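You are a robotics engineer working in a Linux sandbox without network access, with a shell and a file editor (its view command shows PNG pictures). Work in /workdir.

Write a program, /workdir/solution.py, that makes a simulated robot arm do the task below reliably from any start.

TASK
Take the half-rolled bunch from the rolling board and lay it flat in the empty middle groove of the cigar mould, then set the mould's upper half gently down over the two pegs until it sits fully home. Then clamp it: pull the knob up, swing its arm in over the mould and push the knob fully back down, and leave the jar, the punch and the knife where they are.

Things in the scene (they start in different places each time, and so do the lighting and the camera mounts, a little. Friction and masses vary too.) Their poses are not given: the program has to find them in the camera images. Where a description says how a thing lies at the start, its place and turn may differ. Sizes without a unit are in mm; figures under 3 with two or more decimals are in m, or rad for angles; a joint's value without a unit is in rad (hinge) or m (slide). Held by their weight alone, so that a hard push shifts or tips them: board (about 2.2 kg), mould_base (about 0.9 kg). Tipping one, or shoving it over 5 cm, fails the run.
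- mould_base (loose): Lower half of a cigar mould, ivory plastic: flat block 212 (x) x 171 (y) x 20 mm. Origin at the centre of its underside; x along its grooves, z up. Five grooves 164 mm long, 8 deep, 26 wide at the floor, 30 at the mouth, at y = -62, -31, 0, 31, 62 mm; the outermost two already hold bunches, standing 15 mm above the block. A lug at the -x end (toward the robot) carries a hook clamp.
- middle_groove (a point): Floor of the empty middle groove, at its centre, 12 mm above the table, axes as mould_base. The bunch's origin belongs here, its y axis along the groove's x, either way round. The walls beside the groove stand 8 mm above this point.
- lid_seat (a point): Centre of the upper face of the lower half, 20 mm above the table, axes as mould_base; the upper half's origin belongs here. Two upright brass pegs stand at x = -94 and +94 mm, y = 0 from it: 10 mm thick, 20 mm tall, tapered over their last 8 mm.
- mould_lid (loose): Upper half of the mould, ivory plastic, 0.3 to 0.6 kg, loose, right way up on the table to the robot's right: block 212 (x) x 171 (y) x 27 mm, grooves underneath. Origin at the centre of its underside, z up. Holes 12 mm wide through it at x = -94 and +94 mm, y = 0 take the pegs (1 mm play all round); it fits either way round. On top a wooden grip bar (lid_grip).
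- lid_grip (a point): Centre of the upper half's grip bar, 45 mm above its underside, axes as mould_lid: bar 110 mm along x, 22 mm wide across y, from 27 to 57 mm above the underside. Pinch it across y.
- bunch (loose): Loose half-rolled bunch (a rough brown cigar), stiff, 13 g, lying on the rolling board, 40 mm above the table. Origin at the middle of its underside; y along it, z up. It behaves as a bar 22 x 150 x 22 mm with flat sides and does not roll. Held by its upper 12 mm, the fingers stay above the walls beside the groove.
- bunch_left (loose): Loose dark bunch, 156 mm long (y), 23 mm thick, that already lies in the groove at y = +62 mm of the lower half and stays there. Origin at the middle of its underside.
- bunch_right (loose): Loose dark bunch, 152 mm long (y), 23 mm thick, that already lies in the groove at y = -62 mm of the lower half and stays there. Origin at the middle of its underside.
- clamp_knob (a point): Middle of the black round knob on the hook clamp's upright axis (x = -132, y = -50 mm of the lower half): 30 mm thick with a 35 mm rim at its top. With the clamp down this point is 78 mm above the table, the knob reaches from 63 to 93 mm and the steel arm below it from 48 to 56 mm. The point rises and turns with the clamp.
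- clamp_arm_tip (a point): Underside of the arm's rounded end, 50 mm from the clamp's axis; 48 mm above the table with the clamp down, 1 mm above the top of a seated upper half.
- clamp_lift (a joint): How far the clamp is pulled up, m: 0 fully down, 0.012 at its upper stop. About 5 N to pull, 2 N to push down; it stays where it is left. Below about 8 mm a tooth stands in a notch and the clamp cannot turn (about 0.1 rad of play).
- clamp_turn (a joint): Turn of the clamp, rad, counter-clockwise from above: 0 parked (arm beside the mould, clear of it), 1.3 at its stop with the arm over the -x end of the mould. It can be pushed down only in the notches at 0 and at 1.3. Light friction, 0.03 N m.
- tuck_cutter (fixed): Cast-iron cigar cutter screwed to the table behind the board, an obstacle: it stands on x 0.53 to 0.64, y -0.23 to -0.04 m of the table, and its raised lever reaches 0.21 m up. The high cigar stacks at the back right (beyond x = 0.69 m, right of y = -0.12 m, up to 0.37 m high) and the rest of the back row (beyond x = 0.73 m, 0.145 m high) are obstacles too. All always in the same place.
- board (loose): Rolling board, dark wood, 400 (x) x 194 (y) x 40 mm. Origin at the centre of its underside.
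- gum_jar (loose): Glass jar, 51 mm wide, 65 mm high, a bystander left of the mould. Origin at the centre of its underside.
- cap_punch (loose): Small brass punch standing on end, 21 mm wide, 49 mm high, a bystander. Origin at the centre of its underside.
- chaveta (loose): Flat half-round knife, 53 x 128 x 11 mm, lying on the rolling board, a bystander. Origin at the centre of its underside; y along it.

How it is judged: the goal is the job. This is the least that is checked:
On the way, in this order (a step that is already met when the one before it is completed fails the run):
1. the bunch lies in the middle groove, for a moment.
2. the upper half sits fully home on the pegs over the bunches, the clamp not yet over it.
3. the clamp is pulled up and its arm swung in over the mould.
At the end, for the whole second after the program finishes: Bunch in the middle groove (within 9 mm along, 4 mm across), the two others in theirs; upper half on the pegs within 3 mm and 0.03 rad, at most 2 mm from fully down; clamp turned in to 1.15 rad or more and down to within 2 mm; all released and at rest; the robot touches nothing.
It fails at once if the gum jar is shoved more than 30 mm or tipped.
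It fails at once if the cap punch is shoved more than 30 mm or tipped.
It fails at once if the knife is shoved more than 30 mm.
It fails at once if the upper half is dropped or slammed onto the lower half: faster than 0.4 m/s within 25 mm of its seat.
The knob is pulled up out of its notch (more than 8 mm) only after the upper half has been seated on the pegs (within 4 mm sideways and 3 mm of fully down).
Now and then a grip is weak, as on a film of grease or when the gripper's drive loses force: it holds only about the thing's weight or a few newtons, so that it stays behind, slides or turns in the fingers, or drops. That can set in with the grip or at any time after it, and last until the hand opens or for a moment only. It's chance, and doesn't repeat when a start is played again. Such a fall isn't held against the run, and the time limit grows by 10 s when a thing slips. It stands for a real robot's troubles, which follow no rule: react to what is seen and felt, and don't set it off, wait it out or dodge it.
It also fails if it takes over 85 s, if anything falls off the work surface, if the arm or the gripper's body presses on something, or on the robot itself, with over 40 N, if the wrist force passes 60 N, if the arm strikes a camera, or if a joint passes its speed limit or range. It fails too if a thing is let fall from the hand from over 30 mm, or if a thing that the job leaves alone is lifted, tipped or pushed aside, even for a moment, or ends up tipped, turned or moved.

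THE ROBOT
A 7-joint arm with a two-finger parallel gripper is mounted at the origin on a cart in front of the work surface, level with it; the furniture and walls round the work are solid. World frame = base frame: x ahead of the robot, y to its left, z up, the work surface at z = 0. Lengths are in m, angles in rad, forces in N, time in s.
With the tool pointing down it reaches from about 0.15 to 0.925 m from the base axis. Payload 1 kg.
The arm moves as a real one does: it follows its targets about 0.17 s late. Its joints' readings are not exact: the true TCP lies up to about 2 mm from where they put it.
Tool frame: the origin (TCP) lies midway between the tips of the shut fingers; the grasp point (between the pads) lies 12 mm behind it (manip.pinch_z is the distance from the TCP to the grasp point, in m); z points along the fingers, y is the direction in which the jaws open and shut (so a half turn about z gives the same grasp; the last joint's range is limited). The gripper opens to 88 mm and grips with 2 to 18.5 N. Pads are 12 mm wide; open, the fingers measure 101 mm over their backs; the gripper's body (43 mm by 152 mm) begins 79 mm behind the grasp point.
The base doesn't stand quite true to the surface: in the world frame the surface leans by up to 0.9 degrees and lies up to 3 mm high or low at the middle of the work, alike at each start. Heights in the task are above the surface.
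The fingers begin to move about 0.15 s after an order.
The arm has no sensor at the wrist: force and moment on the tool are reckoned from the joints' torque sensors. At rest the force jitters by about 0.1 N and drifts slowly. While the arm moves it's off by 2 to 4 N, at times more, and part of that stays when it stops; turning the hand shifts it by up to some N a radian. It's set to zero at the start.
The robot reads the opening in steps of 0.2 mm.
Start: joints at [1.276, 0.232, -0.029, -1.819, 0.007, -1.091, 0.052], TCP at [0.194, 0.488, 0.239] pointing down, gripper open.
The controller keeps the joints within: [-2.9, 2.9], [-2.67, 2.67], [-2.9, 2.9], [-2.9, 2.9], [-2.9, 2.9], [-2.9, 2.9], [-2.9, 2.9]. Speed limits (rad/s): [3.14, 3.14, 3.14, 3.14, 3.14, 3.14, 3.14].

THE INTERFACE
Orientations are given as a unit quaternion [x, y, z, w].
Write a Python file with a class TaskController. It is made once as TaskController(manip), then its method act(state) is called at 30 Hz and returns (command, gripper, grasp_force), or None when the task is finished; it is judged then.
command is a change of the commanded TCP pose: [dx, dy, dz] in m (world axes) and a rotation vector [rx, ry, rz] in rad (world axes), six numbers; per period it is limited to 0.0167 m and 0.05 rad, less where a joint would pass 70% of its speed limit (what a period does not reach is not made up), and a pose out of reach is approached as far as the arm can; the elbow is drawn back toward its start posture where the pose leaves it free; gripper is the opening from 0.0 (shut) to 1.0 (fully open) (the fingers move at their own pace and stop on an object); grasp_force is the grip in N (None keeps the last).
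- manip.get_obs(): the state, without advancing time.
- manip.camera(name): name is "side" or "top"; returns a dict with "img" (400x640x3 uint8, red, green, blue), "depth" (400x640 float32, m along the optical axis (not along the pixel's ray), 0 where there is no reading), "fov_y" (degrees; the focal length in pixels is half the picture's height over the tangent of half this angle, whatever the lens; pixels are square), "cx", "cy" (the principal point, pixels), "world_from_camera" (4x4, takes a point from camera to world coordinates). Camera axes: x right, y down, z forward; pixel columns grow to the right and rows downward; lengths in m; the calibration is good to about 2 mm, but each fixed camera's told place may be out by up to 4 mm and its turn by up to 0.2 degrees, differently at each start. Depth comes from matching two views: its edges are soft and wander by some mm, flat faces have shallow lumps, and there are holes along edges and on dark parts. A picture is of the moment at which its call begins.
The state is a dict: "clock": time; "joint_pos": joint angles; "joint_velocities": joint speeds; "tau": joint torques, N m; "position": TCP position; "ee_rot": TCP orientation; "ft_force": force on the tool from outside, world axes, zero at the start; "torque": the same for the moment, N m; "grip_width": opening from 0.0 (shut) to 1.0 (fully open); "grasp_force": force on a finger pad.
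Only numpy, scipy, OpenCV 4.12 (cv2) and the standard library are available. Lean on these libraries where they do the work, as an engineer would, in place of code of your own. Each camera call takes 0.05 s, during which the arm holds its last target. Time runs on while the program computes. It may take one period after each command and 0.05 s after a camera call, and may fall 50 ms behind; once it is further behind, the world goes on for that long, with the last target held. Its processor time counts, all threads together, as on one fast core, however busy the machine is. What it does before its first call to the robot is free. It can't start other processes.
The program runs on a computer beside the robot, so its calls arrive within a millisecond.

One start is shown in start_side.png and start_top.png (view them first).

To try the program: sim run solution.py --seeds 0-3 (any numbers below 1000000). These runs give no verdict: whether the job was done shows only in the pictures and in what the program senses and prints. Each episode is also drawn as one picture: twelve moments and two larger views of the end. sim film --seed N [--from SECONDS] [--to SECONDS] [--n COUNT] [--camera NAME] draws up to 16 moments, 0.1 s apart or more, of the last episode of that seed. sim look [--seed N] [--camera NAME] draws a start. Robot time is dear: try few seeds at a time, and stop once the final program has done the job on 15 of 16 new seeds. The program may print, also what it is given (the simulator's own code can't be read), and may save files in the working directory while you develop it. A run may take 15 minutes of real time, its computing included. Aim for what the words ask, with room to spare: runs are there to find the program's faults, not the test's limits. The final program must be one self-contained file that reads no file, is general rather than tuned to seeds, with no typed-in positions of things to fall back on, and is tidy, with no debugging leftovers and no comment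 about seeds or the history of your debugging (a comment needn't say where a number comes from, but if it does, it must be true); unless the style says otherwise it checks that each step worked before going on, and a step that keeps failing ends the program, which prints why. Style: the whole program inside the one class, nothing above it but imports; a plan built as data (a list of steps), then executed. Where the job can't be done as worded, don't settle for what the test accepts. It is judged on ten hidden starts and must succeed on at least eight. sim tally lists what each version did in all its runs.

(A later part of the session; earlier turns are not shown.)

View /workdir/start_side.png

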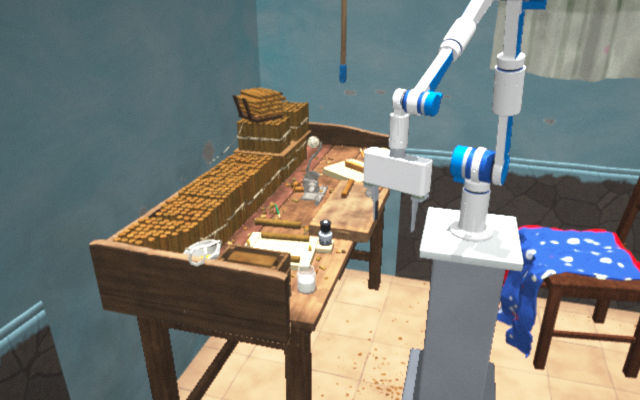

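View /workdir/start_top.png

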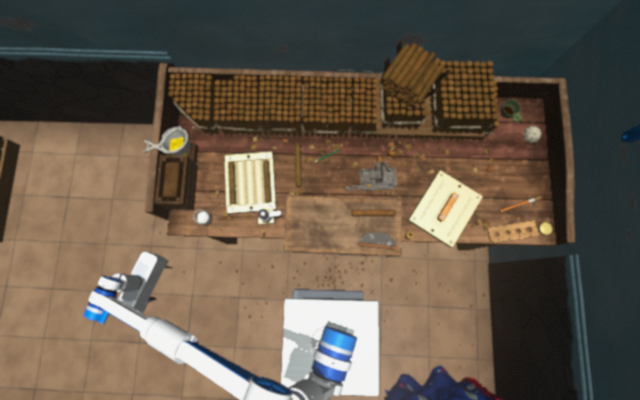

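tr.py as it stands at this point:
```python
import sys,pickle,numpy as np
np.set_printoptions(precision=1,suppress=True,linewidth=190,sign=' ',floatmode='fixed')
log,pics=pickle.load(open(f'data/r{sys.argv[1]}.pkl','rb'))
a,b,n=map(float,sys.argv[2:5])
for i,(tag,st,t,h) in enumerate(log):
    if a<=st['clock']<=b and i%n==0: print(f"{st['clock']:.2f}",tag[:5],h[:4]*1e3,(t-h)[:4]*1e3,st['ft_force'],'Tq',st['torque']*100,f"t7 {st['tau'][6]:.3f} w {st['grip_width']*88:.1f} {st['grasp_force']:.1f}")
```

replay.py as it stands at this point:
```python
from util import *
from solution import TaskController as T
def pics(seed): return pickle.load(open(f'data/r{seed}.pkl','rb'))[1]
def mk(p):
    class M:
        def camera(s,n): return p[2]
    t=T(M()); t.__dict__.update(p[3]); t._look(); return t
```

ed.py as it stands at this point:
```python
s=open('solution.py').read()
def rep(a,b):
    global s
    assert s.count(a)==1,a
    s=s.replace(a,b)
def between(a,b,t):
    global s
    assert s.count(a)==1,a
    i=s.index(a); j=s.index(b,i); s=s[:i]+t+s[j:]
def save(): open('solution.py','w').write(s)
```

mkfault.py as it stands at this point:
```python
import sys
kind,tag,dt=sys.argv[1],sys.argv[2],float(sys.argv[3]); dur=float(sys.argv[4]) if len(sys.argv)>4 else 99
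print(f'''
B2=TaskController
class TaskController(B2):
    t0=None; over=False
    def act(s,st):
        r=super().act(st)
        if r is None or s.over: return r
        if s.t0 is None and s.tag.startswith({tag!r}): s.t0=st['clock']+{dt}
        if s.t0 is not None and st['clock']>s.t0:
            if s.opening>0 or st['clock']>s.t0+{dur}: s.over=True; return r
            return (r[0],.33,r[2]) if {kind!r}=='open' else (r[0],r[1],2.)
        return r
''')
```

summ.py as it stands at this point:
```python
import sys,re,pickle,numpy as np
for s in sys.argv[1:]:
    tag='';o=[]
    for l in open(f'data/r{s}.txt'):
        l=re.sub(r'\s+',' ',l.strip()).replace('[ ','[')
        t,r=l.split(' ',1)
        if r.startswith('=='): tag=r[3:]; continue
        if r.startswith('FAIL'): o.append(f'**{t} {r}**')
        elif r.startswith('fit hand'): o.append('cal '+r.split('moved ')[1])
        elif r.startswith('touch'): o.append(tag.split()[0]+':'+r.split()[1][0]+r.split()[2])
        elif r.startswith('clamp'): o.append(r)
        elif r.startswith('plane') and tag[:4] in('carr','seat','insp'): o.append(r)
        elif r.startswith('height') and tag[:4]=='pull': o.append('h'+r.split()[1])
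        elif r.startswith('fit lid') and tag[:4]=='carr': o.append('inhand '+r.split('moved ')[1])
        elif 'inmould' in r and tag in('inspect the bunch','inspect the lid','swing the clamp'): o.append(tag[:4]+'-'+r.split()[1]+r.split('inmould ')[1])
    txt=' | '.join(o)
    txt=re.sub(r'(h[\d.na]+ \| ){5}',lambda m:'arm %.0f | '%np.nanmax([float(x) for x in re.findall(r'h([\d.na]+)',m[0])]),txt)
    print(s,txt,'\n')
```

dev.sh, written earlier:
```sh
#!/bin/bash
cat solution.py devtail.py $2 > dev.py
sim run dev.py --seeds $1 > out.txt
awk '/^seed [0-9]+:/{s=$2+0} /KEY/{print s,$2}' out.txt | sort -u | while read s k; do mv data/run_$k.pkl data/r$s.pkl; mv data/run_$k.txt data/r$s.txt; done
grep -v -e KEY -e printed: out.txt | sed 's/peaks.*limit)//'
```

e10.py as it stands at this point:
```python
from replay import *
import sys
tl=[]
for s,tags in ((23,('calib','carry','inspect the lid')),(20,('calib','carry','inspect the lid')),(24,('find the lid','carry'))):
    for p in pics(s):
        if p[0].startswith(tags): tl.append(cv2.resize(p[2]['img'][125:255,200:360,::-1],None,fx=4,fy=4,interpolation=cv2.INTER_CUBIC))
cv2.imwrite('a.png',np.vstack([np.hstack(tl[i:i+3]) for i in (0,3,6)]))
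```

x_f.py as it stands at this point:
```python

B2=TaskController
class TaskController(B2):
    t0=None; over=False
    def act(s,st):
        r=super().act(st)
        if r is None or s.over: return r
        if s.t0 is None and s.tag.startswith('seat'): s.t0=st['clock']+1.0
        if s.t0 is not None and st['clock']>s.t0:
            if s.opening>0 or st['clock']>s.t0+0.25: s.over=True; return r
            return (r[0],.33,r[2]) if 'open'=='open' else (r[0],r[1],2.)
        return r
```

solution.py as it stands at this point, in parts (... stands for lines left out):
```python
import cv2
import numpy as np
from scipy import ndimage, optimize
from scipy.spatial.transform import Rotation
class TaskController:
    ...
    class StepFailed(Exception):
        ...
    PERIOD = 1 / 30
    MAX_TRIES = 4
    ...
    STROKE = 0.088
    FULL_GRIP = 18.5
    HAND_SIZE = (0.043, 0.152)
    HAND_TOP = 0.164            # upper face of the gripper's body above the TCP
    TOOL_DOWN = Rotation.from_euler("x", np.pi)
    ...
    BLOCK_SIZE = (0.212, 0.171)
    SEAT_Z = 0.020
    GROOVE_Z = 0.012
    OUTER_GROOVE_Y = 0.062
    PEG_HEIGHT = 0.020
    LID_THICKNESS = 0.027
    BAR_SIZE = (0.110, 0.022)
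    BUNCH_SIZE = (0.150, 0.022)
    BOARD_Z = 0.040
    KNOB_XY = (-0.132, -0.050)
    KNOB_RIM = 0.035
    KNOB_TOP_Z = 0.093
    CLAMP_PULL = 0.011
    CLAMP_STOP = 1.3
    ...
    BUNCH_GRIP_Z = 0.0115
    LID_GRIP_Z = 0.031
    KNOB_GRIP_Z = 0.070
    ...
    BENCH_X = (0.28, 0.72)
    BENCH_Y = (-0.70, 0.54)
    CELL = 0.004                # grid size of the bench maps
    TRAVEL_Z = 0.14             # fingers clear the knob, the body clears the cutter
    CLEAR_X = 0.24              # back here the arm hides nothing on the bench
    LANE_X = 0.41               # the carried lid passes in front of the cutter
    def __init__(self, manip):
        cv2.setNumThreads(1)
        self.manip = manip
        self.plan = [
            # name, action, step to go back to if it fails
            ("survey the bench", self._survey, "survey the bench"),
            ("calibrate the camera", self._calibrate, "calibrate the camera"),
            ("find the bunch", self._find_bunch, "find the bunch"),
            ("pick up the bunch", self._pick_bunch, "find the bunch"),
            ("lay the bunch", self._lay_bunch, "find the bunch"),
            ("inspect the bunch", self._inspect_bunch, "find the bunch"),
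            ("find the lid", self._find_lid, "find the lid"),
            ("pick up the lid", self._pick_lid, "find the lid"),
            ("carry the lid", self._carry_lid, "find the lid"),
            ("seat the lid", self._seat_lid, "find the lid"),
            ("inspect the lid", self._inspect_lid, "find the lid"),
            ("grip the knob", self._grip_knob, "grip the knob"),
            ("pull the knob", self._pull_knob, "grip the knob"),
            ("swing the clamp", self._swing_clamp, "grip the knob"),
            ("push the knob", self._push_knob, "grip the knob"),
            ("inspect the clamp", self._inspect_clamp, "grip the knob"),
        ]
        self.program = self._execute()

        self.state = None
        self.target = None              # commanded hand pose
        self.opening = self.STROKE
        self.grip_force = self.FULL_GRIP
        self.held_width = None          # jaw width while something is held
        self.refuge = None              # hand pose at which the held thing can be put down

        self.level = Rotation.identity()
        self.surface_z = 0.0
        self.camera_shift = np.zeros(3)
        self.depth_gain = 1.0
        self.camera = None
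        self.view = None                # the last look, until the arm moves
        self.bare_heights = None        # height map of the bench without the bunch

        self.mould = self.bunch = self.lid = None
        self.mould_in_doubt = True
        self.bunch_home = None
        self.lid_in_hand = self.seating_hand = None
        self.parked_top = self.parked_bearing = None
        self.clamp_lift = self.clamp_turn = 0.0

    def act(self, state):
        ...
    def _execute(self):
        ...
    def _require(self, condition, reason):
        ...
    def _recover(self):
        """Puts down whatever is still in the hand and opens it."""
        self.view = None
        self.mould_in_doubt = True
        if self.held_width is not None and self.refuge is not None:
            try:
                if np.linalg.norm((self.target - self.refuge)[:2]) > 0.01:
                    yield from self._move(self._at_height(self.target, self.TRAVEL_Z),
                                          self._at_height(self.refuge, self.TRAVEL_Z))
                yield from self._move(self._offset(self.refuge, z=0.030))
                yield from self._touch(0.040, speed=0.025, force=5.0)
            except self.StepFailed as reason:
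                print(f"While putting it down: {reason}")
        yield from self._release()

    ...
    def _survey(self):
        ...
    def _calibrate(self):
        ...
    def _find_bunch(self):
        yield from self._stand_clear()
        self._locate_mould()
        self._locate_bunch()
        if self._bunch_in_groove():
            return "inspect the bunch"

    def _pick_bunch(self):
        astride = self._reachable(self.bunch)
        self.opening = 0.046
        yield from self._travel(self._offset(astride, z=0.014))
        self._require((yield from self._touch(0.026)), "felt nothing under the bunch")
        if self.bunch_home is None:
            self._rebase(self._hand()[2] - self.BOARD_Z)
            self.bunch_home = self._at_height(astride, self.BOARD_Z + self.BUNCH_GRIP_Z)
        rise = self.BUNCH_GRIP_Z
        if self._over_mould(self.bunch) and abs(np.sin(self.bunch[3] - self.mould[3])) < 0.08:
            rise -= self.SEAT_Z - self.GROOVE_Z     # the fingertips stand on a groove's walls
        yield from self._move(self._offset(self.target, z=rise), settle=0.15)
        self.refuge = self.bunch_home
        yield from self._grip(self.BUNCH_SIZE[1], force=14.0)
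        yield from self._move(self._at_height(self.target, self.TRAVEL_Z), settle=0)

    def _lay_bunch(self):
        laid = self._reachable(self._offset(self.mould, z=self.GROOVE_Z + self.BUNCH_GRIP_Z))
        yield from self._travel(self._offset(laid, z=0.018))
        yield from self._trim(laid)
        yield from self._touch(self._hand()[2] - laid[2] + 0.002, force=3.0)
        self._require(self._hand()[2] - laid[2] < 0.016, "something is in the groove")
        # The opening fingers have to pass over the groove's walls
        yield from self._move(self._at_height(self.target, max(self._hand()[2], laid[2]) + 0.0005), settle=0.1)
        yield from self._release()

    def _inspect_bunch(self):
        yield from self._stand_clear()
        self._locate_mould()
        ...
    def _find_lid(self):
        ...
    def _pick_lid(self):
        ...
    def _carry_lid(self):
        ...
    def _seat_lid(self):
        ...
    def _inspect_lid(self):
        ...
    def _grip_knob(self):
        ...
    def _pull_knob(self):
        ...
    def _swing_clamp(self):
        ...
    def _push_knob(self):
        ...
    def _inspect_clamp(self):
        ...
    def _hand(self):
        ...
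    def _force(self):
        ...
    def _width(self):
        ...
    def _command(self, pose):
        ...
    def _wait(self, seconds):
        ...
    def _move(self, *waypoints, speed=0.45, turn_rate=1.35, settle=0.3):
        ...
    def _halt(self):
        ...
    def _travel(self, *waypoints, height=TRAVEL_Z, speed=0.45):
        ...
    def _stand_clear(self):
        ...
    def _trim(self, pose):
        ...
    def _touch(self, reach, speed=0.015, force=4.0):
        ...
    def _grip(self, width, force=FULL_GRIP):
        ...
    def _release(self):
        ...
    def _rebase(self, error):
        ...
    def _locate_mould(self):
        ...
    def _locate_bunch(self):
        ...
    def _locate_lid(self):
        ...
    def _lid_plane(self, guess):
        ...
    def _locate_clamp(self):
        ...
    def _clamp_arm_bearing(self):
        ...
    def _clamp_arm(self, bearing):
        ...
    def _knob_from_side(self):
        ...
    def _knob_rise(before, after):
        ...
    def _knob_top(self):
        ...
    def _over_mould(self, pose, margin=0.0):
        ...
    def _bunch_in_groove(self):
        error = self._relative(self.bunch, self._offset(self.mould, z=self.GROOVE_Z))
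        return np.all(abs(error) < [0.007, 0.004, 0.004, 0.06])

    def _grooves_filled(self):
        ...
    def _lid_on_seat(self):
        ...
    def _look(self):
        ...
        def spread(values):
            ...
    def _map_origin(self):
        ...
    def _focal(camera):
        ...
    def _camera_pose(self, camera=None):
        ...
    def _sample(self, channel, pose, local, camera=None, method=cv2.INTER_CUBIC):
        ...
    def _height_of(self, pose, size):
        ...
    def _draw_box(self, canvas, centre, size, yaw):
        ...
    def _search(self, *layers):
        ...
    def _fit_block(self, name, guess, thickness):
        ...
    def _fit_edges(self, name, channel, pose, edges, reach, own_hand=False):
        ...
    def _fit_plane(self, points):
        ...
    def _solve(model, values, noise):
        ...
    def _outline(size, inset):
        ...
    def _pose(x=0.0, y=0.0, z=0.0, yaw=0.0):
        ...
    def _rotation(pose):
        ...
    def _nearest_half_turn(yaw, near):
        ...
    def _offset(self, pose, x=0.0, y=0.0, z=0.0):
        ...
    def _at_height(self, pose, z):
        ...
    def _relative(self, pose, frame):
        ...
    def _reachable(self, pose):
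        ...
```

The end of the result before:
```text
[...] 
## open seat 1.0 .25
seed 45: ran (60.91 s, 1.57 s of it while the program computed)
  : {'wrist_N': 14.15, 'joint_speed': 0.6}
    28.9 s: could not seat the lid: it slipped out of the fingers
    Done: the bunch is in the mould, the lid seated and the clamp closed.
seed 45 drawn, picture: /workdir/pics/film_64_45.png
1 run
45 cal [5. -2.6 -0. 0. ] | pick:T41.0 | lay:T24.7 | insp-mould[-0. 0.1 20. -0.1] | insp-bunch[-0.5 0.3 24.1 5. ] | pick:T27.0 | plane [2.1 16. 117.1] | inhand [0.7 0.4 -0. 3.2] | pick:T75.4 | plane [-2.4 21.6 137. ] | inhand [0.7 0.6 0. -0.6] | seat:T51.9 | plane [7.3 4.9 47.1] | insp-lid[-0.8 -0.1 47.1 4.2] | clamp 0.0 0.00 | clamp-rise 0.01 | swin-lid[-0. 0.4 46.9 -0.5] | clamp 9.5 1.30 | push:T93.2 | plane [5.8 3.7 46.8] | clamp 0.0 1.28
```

```bash
cd /workdir; sed -n 14,32p data/r41.txt; sed -n 14,36p data/r34.txt; python3 tr.py 41 16.6 17.5 2; python3 tr.py 34 16.0 16.8 2; sed -n '/== carry/,/FAIL/p' data/r29.txt | head -14; grep -h -A4 '== inspect the bunch' data/r*.txt | grep height | awk '{printf $3" "}'; cat > e10.py <<'E'
from replay import *
tl=[]
for s,tags,n in ((41,'find the b',3),(34,'find the b',2),(29,'find the lid',2),(32,'find the lid',1),(45,'find the lid',1)):
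    for p in [p for p in pics(s) if p[0].startswith(tags) and p[1]>8][:n]:
        o=280 if s in(29,32) else 200
        tl.append(cv2.resize(p[2]['img'][135:265,o:o+160,::-1],None,fx=4,fy=4,interpolation=cv2.INTER_CUBIC))
cv2.imwrite('a.png',np.vstack([np.hstack(tl[i:i+3]) for i in (0,3,6)]))
E
python3 e10.py
```

View /workdir/a.png

```text
8.7   touch True 33.8 [-1.9 -0.1 14.1]
9.7   grip 21.4 14.0
10.3 == lay the bunch
12.8 == find the bunch
14.6   search 0.91
14.6   fit mould [537.4 317.2  20.   96.7   0.    0. ] moved [1.5 1.1 0.  9.4] inmould [ 0.   0.  20.   0.2]
14.6   search 0.98
14.6   height 32.4
14.6   fit bunch [543.4 284.9  25.4  96.    0.    0. ] moved [3.4 0.6 0.  8.7] inmould [  2.8 -32.7  25.4  -0.7]
14.6 == pick up the bunch
17.1   touch True 35.2 [-6.9 -1.8 26.5]
17.7 == find the bunch
19.6   search 0.91
19.6   fit mould [537.4 317.2  20.   96.1   0.    0. ] moved [1.5 1.1 0.  8.9] inmould [-0.   0.  20.  -0.5]
19.6   search 0.95
19.6   height 31.6
19.6   fit bunch [543.5 285.1  24.6  96.6   0.    0. ] moved [3.6 0.8 0.  9.3] inmould [  3.  -32.6  24.6   0.5]
19.6 == pick up the bunch
22.1   touch True 35.2 [-7.2 -3.  29. ]
8.8   touch True 36.3 [-2.2  3.3 12.2]
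9.8   grip 21.4 14.0
10.5 == lay the bunch
12.4 == find the bunch
13.9   search 1.01
13.9   fit mould [534.1 314.9  20.  -36.2   0.    0. ] moved [-1.8 -1.3  0.  51.1] inmould [-0.1  0.  20.   0.3]
13.9   search 1.04
13.9   height 18.5
13.9   fit bunch [521.4 210.2  11.5  83.1   0.    0. ] moved [ 5.6  1.7  0.  -4.1] 
13.9 == pick up the bunch
16.4   touch True 20.6 [-8.1 -1.4 27.6]
17.0 == find the bunch
18.9   search 1.03
18.9   fit mould [535.7 323.1  20.  -17.    0.    0. ] moved [ -0.3   3.1   0.  -17. ] inmould [ 1.3  8.3 20.  19.2]
18.9   search 1.06
18.9   height 19.2
18.9   fit bunch [521.4 208.9  12.2 111.    0.    0. ] moved [ 5.4  0.5  0.  23.8] 
18.9 == pick up the bunch
22.3   touch True 1.1 [-2.6 -2.1 11.3]
23.4   grip 21.5 13.9
24.1 == lay the bunch
27.3   touch True 25.5 [-1.1  1.   7.3]
28.0 == inspect the bunch
16.62 pick  [ 544.1  284.3   35.2   95.1] [-0.7  0.6 -6.9  0.9] [-4.0 -0.6 21.0] Tq [-61.1  74.6  -8.1] t7 -0.046 w 46.0 9.9
16.69 pick  [ 545.9  285.1   35.3   95.0] [-2.5 -0.2 -6.9  0.9] [-5.0 -1.4 18.9] Tq [-73.8  88.2  -4.9] t7 0.001 w 46.0 9.1
16.76 pick  [ 546.6  285.5   35.3   95.1] [-3.3 -0.5 -7.0  0.9] [-5.3 -1.5 19.6] Tq [-73.6  91.8  -5.2] t7 0.003 w 46.0 9.4
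16.82 pick  [ 547.0  285.6   35.3   94.9] [-3.6 -0.7 -7.0  1.0] [-5.4 -1.7 19.9] Tq [-77.1  94.3  -4.8] t7 0.020 w 46.0 9.5
16.89 pick  [ 547.2  285.7   35.3   94.8] [-3.8 -0.8 -8.0  1.2] [-5.6 -1.6 19.9] Tq [-75.9  98.6  -3.0] t7 0.032 w 46.0 9.5
16.96 pick  [ 547.4  285.7   35.3   94.7] [-4.0 -0.8 -9.0  1.3] [-5.8 -1.4 20.8] Tq [-75.3 100.6  -4.2] t7 0.035 w 46.0 9.9
17.02 pick  [ 547.5  285.8   35.3   94.8] [-4.1 -0.9 -9.9  1.2] [-6.6 -1.7 23.8] Tq [-89.5 112.8  -6.9] t7 0.034 w 46.0 11.5
17.09 pick  [ 547.8  285.9   35.2   94.8] [-4.4 -1.0  0.4  1.2] [-7.0 -1.8 26.5] Tq [-97.9 116.9  -8.9] t7 -0.026 w 46.0 12.9
17.16 pick  [ 548.0  285.9   35.3   94.7] [-4.6 -1.0  2.5  1.2] [-4.1 -1.3 17.4] Tq [-66.4  69.4  -2.2] t7 -0.017 w 46.0 8.4
17.23 pick  [ 547.6  285.8   35.7   95.0] [ 0.0  0.0  0.0  0.0] [ 0.0 -0.6  3.2] Tq [-17.9   4.4   8.4] t7 0.030 w 46.0 1.3
17.29 pick  [ 545.5  285.2   35.9   95.3] [ 2.1  0.6 -0.2 -0.3] [-0.8 -0.8  0.4] Tq [-13.1  14.0   4.5] t7 0.018 w 46.0 0.0
17.36 pick  [ 545.5  285.3   35.9   95.3] [ 2.1  0.6 -0.1 -0.3] [-1.2 -0.8  0.5] Tq [-13.0  21.2   6.7] t7 0.133 w 46.0 0.0
17.43 pick  [ 546.2  285.5   35.9   95.2] [ 1.4  0.4 -0.2 -0.2] [-0.9 -0.8  0.2] Tq [-14.6  18.0   5.6] t7 0.114 w 46.7 0.0
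17.49 pick  [ 546.7  285.6   35.9   95.1] [ 0.9  0.2 -0.2 -0.1] [-0.8 -1.3  0.4] Tq [-24.0  17.0   6.7] t7 0.147 w 54.9 0.0
16.02 pick  [ 522.1  211.5   20.7   85.6] [-0.8 -1.4 -6.2 -2.5] [-8.2 -1.4 24.3] Tq [  29.2  146.4   24.9] t7 0.184 w 46.0 12.2
16.08 pick  [ 523.7  211.9   20.7   85.0] [-2.3 -1.7 -6.2 -1.9] [-6.4 -1.5 21.3] Tq [  26.4  119.5   18.8] t7 0.134 w 46.0 11.0
16.15 pick  [ 524.1  211.9   20.7   85.0] [-2.7 -1.8 -6.2 -1.8] [-6.4 -1.5 20.8] Tq [  21.8  120.5   19.8] t7 0.137 w 46.0 10.8
16.22 pick  [ 524.3  212.0   20.7   84.7] [-3.0 -1.8 -7.2 -1.6] [-6.5 -1.2 20.5] Tq [  26.1  120.1   20.7] t7 0.127 w 46.0 10.6
16.28 pick  [ 524.5  212.0   20.7   84.6] [-3.1 -1.8 -8.2 -1.5] [-6.9 -1.3 22.1] Tq [  30.4  126.8   20.6] t7 0.133 w 46.0 11.5
16.35 pick  [ 524.6  212.0   20.6   84.5] [-3.2 -1.8 -0.0 -1.4] [-7.9 -1.4 25.5] Tq [  38.3  144.2   25.2] t7 0.175 w 46.0 13.2
16.42 pick  [ 524.9  212.0   20.6   84.3] [-3.5 -1.9  2.0 -1.2] [-8.2 -1.2 26.2] Tq [  42.9  146.1   26.2] t7 0.187 w 46.0 13.6
16.48 pick  [ 524.9  212.0   20.9   84.1] [-3.5 -1.9  6.2 -0.9] [-2.3  0.3  8.8] Tq [ 23.3  38.6  10.2] t7 0.140 w 46.0 4.8
16.55 pick  [ 523.7  211.3   21.5   83.8] [ 1.1  0.6 -0.3  0.1] [-0.6  0.3 -1.2] Tq [-9.4  6.8  3.2] t7 0.079 w 46.0 0.0
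16.62 pick  [ 523.3  210.8   22.5   83.2] [ 1.5  1.1 -1.3  0.7] [ 0.0  0.9 -0.9] Tq [-9.7  3.2  4.1] t7 0.059 w 46.0 0.0
16.68 pick  [ 524.0  211.1   22.5   83.2] [ 0.8  0.9 -1.3  0.8] [-0.3  0.9 -1.0] Tq [-8.5  4.4  6.4] t7 0.110 w 46.0 0.0
16.75 pick  [ 524.4  211.4   22.3   83.4] [ 0.4  0.6 -1.2  0.5] [-0.2  0.6 -0.8] Tq [-13.2   3.8   4.1] t7 0.100 w 50.0 0.2
23.2 == carry the lid
25.4 == find the lid
26.7   search 1.83
26.7   plane [-66.   -5.2  72.2]
26.7   fit lid [ 416.7 -200.4   72.1   27.    65.9   -5.2] moved [ 0.7 -0.4 -0.  27. ] 
26.7 == pick up the lid
29.7   touch True 72.7 [-0.5 -3.   7.8]
30.6   grip 21.9 18.4
31.2 == carry the lid
33.3   plane [ 29.8  -0.5 101.5]
33.3 FAIL it has slid or turned in the fingers
41.4 == carry the lid
42.1   plane [ 16.   -7.8 116.1]
42.1   fit lid [410.3  69.5 116.8  -0.9  -1.5  -0.2] moved [ 0.1  0.4  0.  -1.3] 
30.8 31.0 31.0 31.1 31.4 -757.0 30.3 32.0 31.1 30.6 30.2 31.6 32.0 30.3 30.1 34.2 33.6 31.1 31.1 -759.6 29.6 32.1 33.1 32.2 31.1
```

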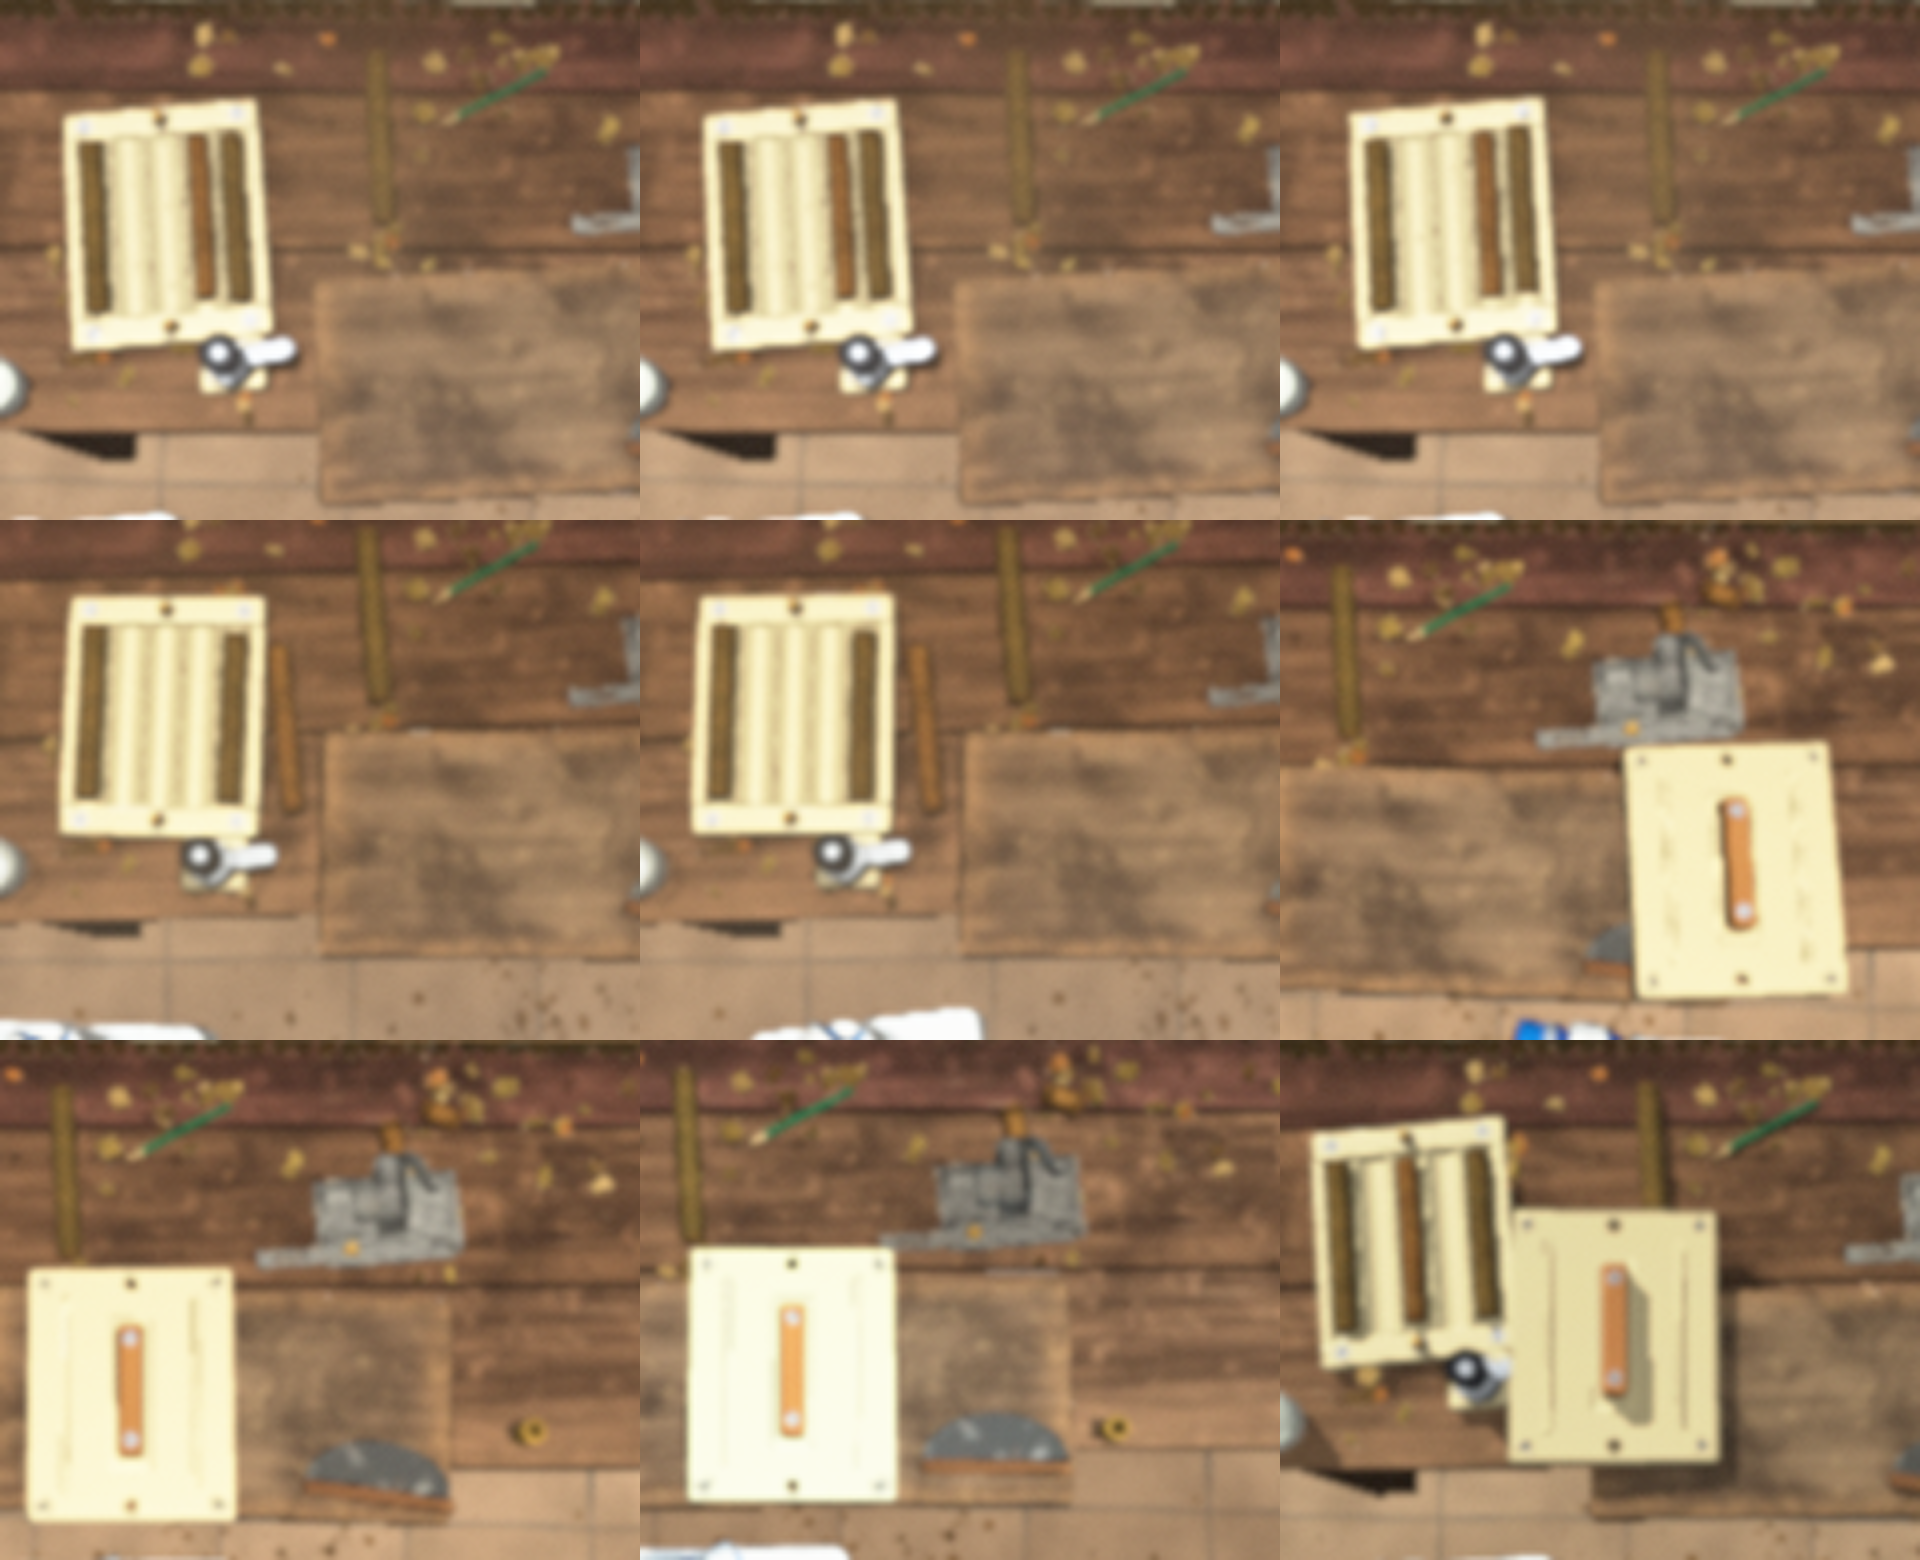

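```bash
cd /workdir; python3 - <<'E'
from ed import *
between("    def _pick_bunch","        self.refuge = self.bunch_home",'''    def _pick_bunch(self):
        """Feels down beside the bunch for what it lies on, then grips its upper half."""
        astride = self._reachable(self.bunch)
        untouched = self.bunch_home is None
        self.opening = 0.046 if untouched else 0.026    # a fallen bunch may lie close to something
        above = self.BUNCH_SIZE[1] + 0.006
        yield from self._travel(self._offset(astride, z=above))
        for sideways in (0, 0.0015, -0.0015, 0.003, -0.003):
            if sideways:
                yield from self._move(self._offset(self.target, z=0.004),
                                      self._offset(astride, y=sideways, z=above), settle=0.2)
            self._require((yield from self._touch(above + 0.022, speed=0.018)), "felt nothing under it")
            height = self._relative(self._hand(), astride)[2]
            if untouched or height < self.BUNCH_GRIP_Z + 0.004:
                break
        else:
            raise self.StepFailed("there is no room for the fingers beside it")
        if untouched:
            self._rebase(height)
            self.bunch_home = self._offset(astride, z=self.BUNCH_GRIP_Z)
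            height = 0
        rise = np.clip(self.BUNCH_GRIP_Z - height, 0.001, self.BUNCH_GRIP_Z)
        yield from self._move(self._offset(self.target, z=rise), settle=0.15)
''')
rep('''                print(f"While putting it down: {reason}")
        yield from self._release()''','''                print(f"While putting it down: {reason}")
        if self.opening == 0:
            yield from self._release()''')
rep("[0.007, 0.004, 0.004, 0.06]","[0.007, 0.004, 0.007, 0.06]")
save()
E
sed -i 's/(r\[0\],.33,r\[2\])/(r[0],{.46 if tag=="swing" else .33},r[2])/' mkfault.py
f(){ s=$1; shift; python3 mkfault.py "$@" > x_f.py; echo "## $@"; ./dev.sh $s x_f.py; python3 summ.py $s; }
f 34 open lay 0.9 .25; f 41 open lay 1.35 .25; f 42 open swing 1.0 .3
```

```text
## open lay 0.9 .25
seed 34: ran (60.27 s, 1.58 s of it while the program computed)
  : {'wrist_N': 15.33, 'joint_speed': 0.39}
    12.5 s: could not lay the bunch: it slipped out of the fingers
    Done: the bunch is in the mould, the lid seated and the clamp closed.
seed 34 drawn, picture: /workdir/pics/film_65_34.png
1 run
34 cal [-2.1 -3.7 0. 0. ] | pick:T36.3 | pick:T1.1 | lay:T24.5 | insp-mould[0. 0. 20. 0.] | insp-bunch[-1.5 -0.2 23.4 3.3] | pick:T26.4 | plane [17.2 15.1 115.8] | inhand [0.1 -0.2 -0. 3.2] | seat:T53.0 | plane [-3.6 -15.8 47.6] | insp-lid[-0.4 0.7 47.6 -2.7] | clamp 0.0 0.00 | clamp-rise 0.011 | swin-lid[1.2 0.9 47.4 -4.7] | clamp 10.8 1.29 | push:T94.0 | plane [-6.6 -19.3 47.4] | clamp 0.0 1.29 

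## open lay 1.35 .25
seed 41: ran (91.37 s, 2.04 s of it while the program computed)
  : {'wrist_N': 17.25, 'joint_speed': 0.49}
    12.8 s: could not lay the bunch: it slipped out of the fingers
    40.4 s: could not seat the lid: it stops above its seat
    56.4 s: could not seat the lid: it stops above its seat
    Done: the bunch is in the mould, the lid seated and the clamp closed.
seed 41 drawn, picture: /workdir/pics/film_66_41.png
1 run
41 cal [-1.8 1.1 -0. 0. ] | pick:T33.7 | pick:T28.0 | lay:T29.2 | insp-mould[0.1 -0. 20. 0.3] | insp-bunch[-1. 3.8 27.9 1.6] | pick:T28.4 | plane [-1.6 2.9 113.3] | inhand [-0.2 -0.1 -0. 15.1] | seat:T58.3 | plane [8. 15.4 51.9] | **40.4 FAIL it stops above its seat** | seat:T75.1 | pick:T66.9 | plane [-15.2 -0.2 136.9] | inhand [0.1 -0.2 0. 0.4] | seat:T59.9 | plane [16.8 9.4 57.1] | **56.4 FAIL it stops above its seat** | seat:T71.2 | pick:T66.9 | plane [-8.5 4.6 136.8] | inhand [0.1 -0.1 -0. 0.8] | seat:T54.4 | plane [23.1 7.6 49.8] | plane [8.6 2. 47.4] | insp-lid[-0.9 0.3 47.4 0.1] | clamp 0.0 0.00 | clamp-rise 0.01 | swin-lid[0.2 0.5 47.4 -0.7] | clamp 10.7 1.31 | push:T92.6 | plane [-0.2 -1.7 47.5] | clamp 0.0 1.32 

## open swing 1.0 .3
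seed 42: ran (59.63 s, 1.71 s of it while the program computed)
  : {'wrist_N': 15.6, 'joint_speed': 0.59}
    46.3 s: could not swing the clamp: the arm is short of its stop
    Done: the bunch is in the mould, the lid seated and the clamp closed.
seed 42 drawn, picture: /workdir/pics/film_67_42.png
1 run
42 cal [2.1 -1.4 0. 0. ] | pick:T38.7 | lay:T25.2 | insp-mould[-0.1 -0. 20. 0.2] | insp-bunch[2.2 1.3 24.5 -1.4] | pick:T27.2 | plane [-9.4 -1.1 116.2] | inhand [0.2 -0.2 -0. 0.9] | seat:T52.6 | plane [6.2 -20.1 47. ] | insp-lid[0.4 0.8 47. 1. ] | clamp 0.0 0.00 | clamp-rise 0.011 | swin-lid[1.7 1. 47. -2.1] | clamp 8.9 0.92 | **46.3 FAIL the arm is short of its stop** | clamp 9.6 0.92 | swin-lid[0.2 0.5 46.9 3.1] | clamp 10.7 1.28 | push:T93.5 | plane [9.2 -15.5 47.4] | clamp 0.0 1.28
```

```bash
cd /workdir; sed -n 17,42p data/r41.txt;  python3 tr.py 41 18.2 23.2 6 | cut -c1-170; python3 tr.py 41 39.2 40.3 3; grep -E 'fit mould' data/r41.txt | tail -3; cat > e11.py <<'E'
from replay import *
np.set_printoptions(precision=1,suppress=True)
import glob,re
for s in sorted(int(re.findall(r'\d+',f)[0]) for f in glob.glob('data/r[0-9]*.pkl')):
    for p in pics(s):
        if p[0]=='inspect the bunch':
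            t=mk(p); h=[t._height_of(t._offset(t.mould,y=y),(.13,.01))*1e3 for y in (-.062,0,.062)]; print(s,round(h[1]-(h[0]+h[2])/2,1),end=' | ')
E
python3 e11.py
```

```text
13.3 == find the bunch
15.1   search 0.91
15.1   fit mould [537.3 317.2  20.   96.2   0.    0. ] moved [1.5 1.1 0.  9. ] inmould [-0.   0.  20.  -0.1]
15.1   search 1.17
15.1   height 35.2
15.1   fit bunch [540.  311.9  28.2  95.6   0.    0. ] moved [ 0.  -0.1  0.   8.3] inmould [ 2.2 -5.6 28.2 -0.6]
15.1 == pick up the bunch
18.5   touch True 28.0 [-1.6 -0.7  8.5]
19.4   grip 22.8 9.9
20.1 == lay the bunch
22.6   touch True 29.2 [-1.7 -1.9  6. ]
23.3 == inspect the bunch
25.2   search 0.91
25.2   fit mould [537.4 317.2  20.   96.5   0.    0. ] moved [-2.5  1.4  0.   9.3] inmould [ 0.1 -0.  20.   0.3]
25.2   search 1.12
25.2   height 34.9
25.2   fit bunch [536.1 320.9  27.9  98.1   0.    0. ] moved [ 0.2  0.9  0.  10.8] inmould [-1.   3.8 27.9  1.6]
25.2   height 93.4
25.2 == find the lid
25.2   search 1.70
25.2   plane [-12.5   0.1  26.7]
25.2   fit lid [ 540.4 -380.4   26.7  477.3    0.     0. ] moved [ 1.9  3.1  0.  41. ] 
25.2 == pick up the lid
30.2   touch True 28.4 [-1.1  0.9  7.6]
31.1   grip 21.9 18.5
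32.2 == carry the lid
18.22 pick  [ 540.3  312.3   32.0   95.6] [-0.2 -0.4 -4.1 -0.0] [-0.1  0.0  1.2] Tq [ 5.4  5.5  0.6] t7 0.067 w 26.1 0.0
18.42 pick  [ 540.3  312.4   28.4   95.7] [-0.3 -0.5 -4.2 -0.1] [ 0.1 -0.1  2.2] Tq [ 3.0 -0.4  0.4] t7 0.051 w 26.1 0.7
18.62 pick  [ 540.5  312.6   28.1   95.9] [-0.5 -0.7  1.0 -0.3] [-0.9 -0.2  6.0] Tq [-0.1 17.0  1.6] t7 0.077 w 26.1 2.1
18.82 pick  [ 540.0  312.2   28.4   95.9] [ 0.1 -0.3  0.7 -0.3] [ 0.4  0.1  1.2] Tq [ 4.6 -7.6 -1.7] t7 0.063 w 26.1 0.6
19.02 pick  [ 539.9  312.2   29.2   95.8] [ 0.1 -0.3 -0.1 -0.2] [-0.3  0.3  2.2] Tq [ 8.8  5.9 -0.8] t7 0.075 w 22.9 10.7
19.22 pick  [ 539.9  312.2   29.4   95.8] [ 0.1 -0.3 -0.3 -0.2] [-0.1 -0.1  0.8] Tq [-0.1  1.2  0.4] t7 0.076 w 22.8 10.1
19.42 pick  [ 540.0  312.0   29.5   95.6] [ 0.0 -0.1  2.1 -0.0] [ 0.1 -0.0  0.1] Tq [-0.3 -2.2 -0.3] t7 0.067 w 22.8 9.9
19.62 pick  [ 538.9  311.2   34.8   95.3] [  1.1   0.7  30.0   0.3] [ 0.1 -0.0 -1.4] Tq [-1.1 -3.1 -0.3] t7 0.010 w 22.8 9.8
19.82 pick  [ 539.9  311.9   69.2   94.8] [  0.1   0.0  43.9   0.8] [ 0.5 -1.4 -1.3] Tq [-30.3 -12.9   1.6] t7 -0.034 w 22.8 9.9
20.02 pick  [ 540.8  312.4  115.0   94.8] [-0.8 -0.5 24.5  0.8] [-0.6 -0.9 -0.9] Tq [-22.2   8.2   6.1] t7 -0.024 w 22.8 9.9
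20.22 lay t [ 540.8  312.7  138.6   95.3] [-3.1  3.9  1.0  0.9] [ 1.0 -0.6 -0.6] Tq [-14.8 -21.6  -1.8] t7 -0.028 w 22.8 9.9
20.42 lay t [ 539.2  316.0  139.1   94.3] [ -1.9   1.2 -24.7   1.9] [ 0.6 -1.0  1.0] Tq [-16.7 -10.8   1.4] t7 0.069 w 22.8 9.9
20.62 lay t [ 538.8  318.1  112.3   95.7] [ -1.4  -0.8 -43.2   0.5] [ 0.9 -0.2  1.5] Tq [  2.1 -12.6  -2.4] t7 0.030 w 22.8 9.9
20.82 lay t [ 537.7  317.7   69.1   95.9] [ -0.4  -0.5 -27.0   0.3] [-0.3 -1.3  1.6] Tq [-15.5  10.4   3.7] t7 0.102 w 22.8 9.8
21.02 lay t [ 537.1  317.4   44.9   96.1] [ 0.3 -0.2 -3.4  0.1] [-0.5 -1.2  0.2] Tq [-17.6  11.2   5.0] t7 0.113 w 22.8 9.8
21.22 lay t [ 537.8  318.2   43.1   96.7] [-0.4 -1.0 -1.6 -0.5] [-0.3 -1.1  0.5] Tq [-20.1   8.1   4.6] t7 0.105 w 22.8 9.9
21.42 lay t [ 537.6  318.3   42.7   96.9] [-0.4 -1.8 -1.2 -0.7] [-0.1 -1.3  0.5] Tq [-22.3   4.2   4.1] t7 0.119 w 22.8 9.9
21.62 lay t [ 536.9  317.8   42.1   97.3] [ 0.2 -1.7 -1.6 -1.1] [-0.2 -1.2  0.5] Tq [-18.9   6.1   3.9] t7 -0.017 w 22.8 9.9
21.82 lay t [ 536.9  317.7   41.1   97.8] [ 0.2 -1.5 -3.6 -1.6] [-0.1 -0.8  0.7] Tq [-12.5   4.9   2.3] t7 -0.034 w 22.8 9.9
22.02 lay t [ 537.0  317.2   38.1   97.3] [ 0.1 -1.0 -3.6 -1.1] [ 0.1 -1.1  0.2] Tq [-18.7  -0.0   2.4] t7 -0.044 w 22.8 9.9
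22.22 lay t [ 537.0  317.1   35.1   97.2] [ 0.1 -0.9 -3.6 -0.9] [ 0.3 -1.1  0.5] Tq [-19.4  -4.5   2.2] t7 -0.042 w 22.8 9.9
22.42 lay t [ 537.2  316.8   32.1   96.6] [-0.1 -0.6 -3.6 -0.4] [ 0.5 -2.0 -0.0] Tq [-35.6  -7.1   4.2] t7 -0.031 w 22.8 9.9
22.62 lay t [ 537.3  316.7   29.3   96.4] [-0.2 -0.6  0.0 -0.2] [-1.2 -1.8  4.5] Tq [-34.4  22.0   5.6] t7 0.033 w 22.8 11.4
22.82 lay t [ 537.6  316.7   29.2   96.2] [-0.5 -0.6  0.5  0.0] [-0.8 -1.3  4.0] Tq [-25.6  12.8   5.9] t7 0.037 w 22.8 11.4
23.02 lay t [ 537.2  316.4   29.3   96.2] [-0.1 -0.2  0.4  0.1] [ 0.0 -1.4  0.8] Tq [-29.0  -2.1   5.1] t7 0.017 w 23.5 0.5
39.27 seat  [ 538.8  318.1   79.4   81.4] [-1.1 -1.0 -5.1 -0.0] [ 0.3 -0.4 -3.4] Tq [-5.2 -3.8  0.3] t7 -0.076 w 21.9 18.5
39.37 seat  [ 538.6  317.9   77.3   81.4] [-0.9 -0.9 -5.0 -0.0] [-0.4 -0.5 -3.0] Tq [-5.7 11.3  3.4] t7 -0.031 w 21.9 18.5
39.47 seat  [ 538.3  317.7   75.1   81.4] [-0.5 -0.7 -4.7 -0.0] [-0.2 -0.3 -2.9] Tq [-0.3  8.4  1.2] t7 -0.057 w 21.9 18.5
39.57 seat  [ 538.1  317.6   73.0   81.4] [-0.4 -0.6 -4.6 -0.0] [ 0.3 -0.9 -2.4] Tq [-9.6  0.3  2.0] t7 -0.064 w 21.9 18.5
39.67 seat  [ 538.1  317.6   70.9   81.4] [-0.3 -0.5 -4.6 -0.0] [ 0.3 -1.4 -2.7] Tq [-19.5  -0.5   3.1] t7 -0.031 w 21.9 18.5
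39.77 seat  [ 538.0  317.5   68.9   81.4] [-0.3 -0.5 -4.6 -0.1] [-0.1 -0.8 -2.8] Tq [-9.4  6.5  2.1] t7 -0.033 w 21.9 18.5
39.87 seat  [ 538.0  317.3   66.9   81.6] [-0.3 -0.2 -4.5 -0.2] [-0.2 -2.0 -3.2] Tq [-34.0   9.0   8.7] t7 0.036 w 21.9 18.5
39.97 seat  [ 538.0  317.2   64.8   81.3] [-0.3 -0.1 -4.5  0.0] [-0.4 -1.9 -3.4] Tq [-35.0  11.0   9.6] t7 0.025 w 21.9 18.5
40.07 seat  [ 538.0  317.2   62.8   81.4] [-0.3 -0.2 -4.5 -0.0] [-0.4 -1.9 -3.5] Tq [-35.3  11.3  10.3] t7 0.042 w 21.9 18.5
40.17 seat  [ 538.0  317.2   60.8   81.4] [-0.3 -0.2 -4.5 -0.0] [-0.1 -1.9 -3.7] Tq [-35.2   6.7   8.9] t7 0.044 w 21.9 18.5
40.27 seat  [ 538.0  317.2   58.9   81.4] [-0.3 -0.2 -4.5 -0.0] [ 0.1 -1.7 -2.5] Tq [-33.9   1.3   8.3] t7 0.014 w 21.9 18.5
25.2   fit mould [537.4 317.2  20.   96.5   0.    0. ] moved [-2.5  1.4  0.   9.3] inmould [ 0.1 -0.  20.   0.3]
51.7   fit mould [537.4 317.2  20.   96.3   0.    0. ] moved [-2.5  1.4  0.   9. ] inmould [-0.  -0.  20.  -0.2]
67.9   fit mould [536.7 317.2  20.   96.2   0.    0. ] moved [0.8 1.1 0.  9. ] inmould [-0.7  0.  20.  -0.1]
0 -2.5 | 1 -1.9 | 2 -1.9 | 3 -1.6 | 4 -1.3 | 5 -1.9 | 6 -1.8 | 7 -1.1 | 8 -1.3 | 9 -2.5 | 10 -4.4 | 11 -1.5 | 12 -1.5 | 23 -2.5 | 24 -1.0 | 29 -1.9 | 30 -1.0 | 32 -3.8 | 34 -4.3 | 37 1.0 | 41 1.7 | 42 -1.2 | 45 -2.7 |
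```

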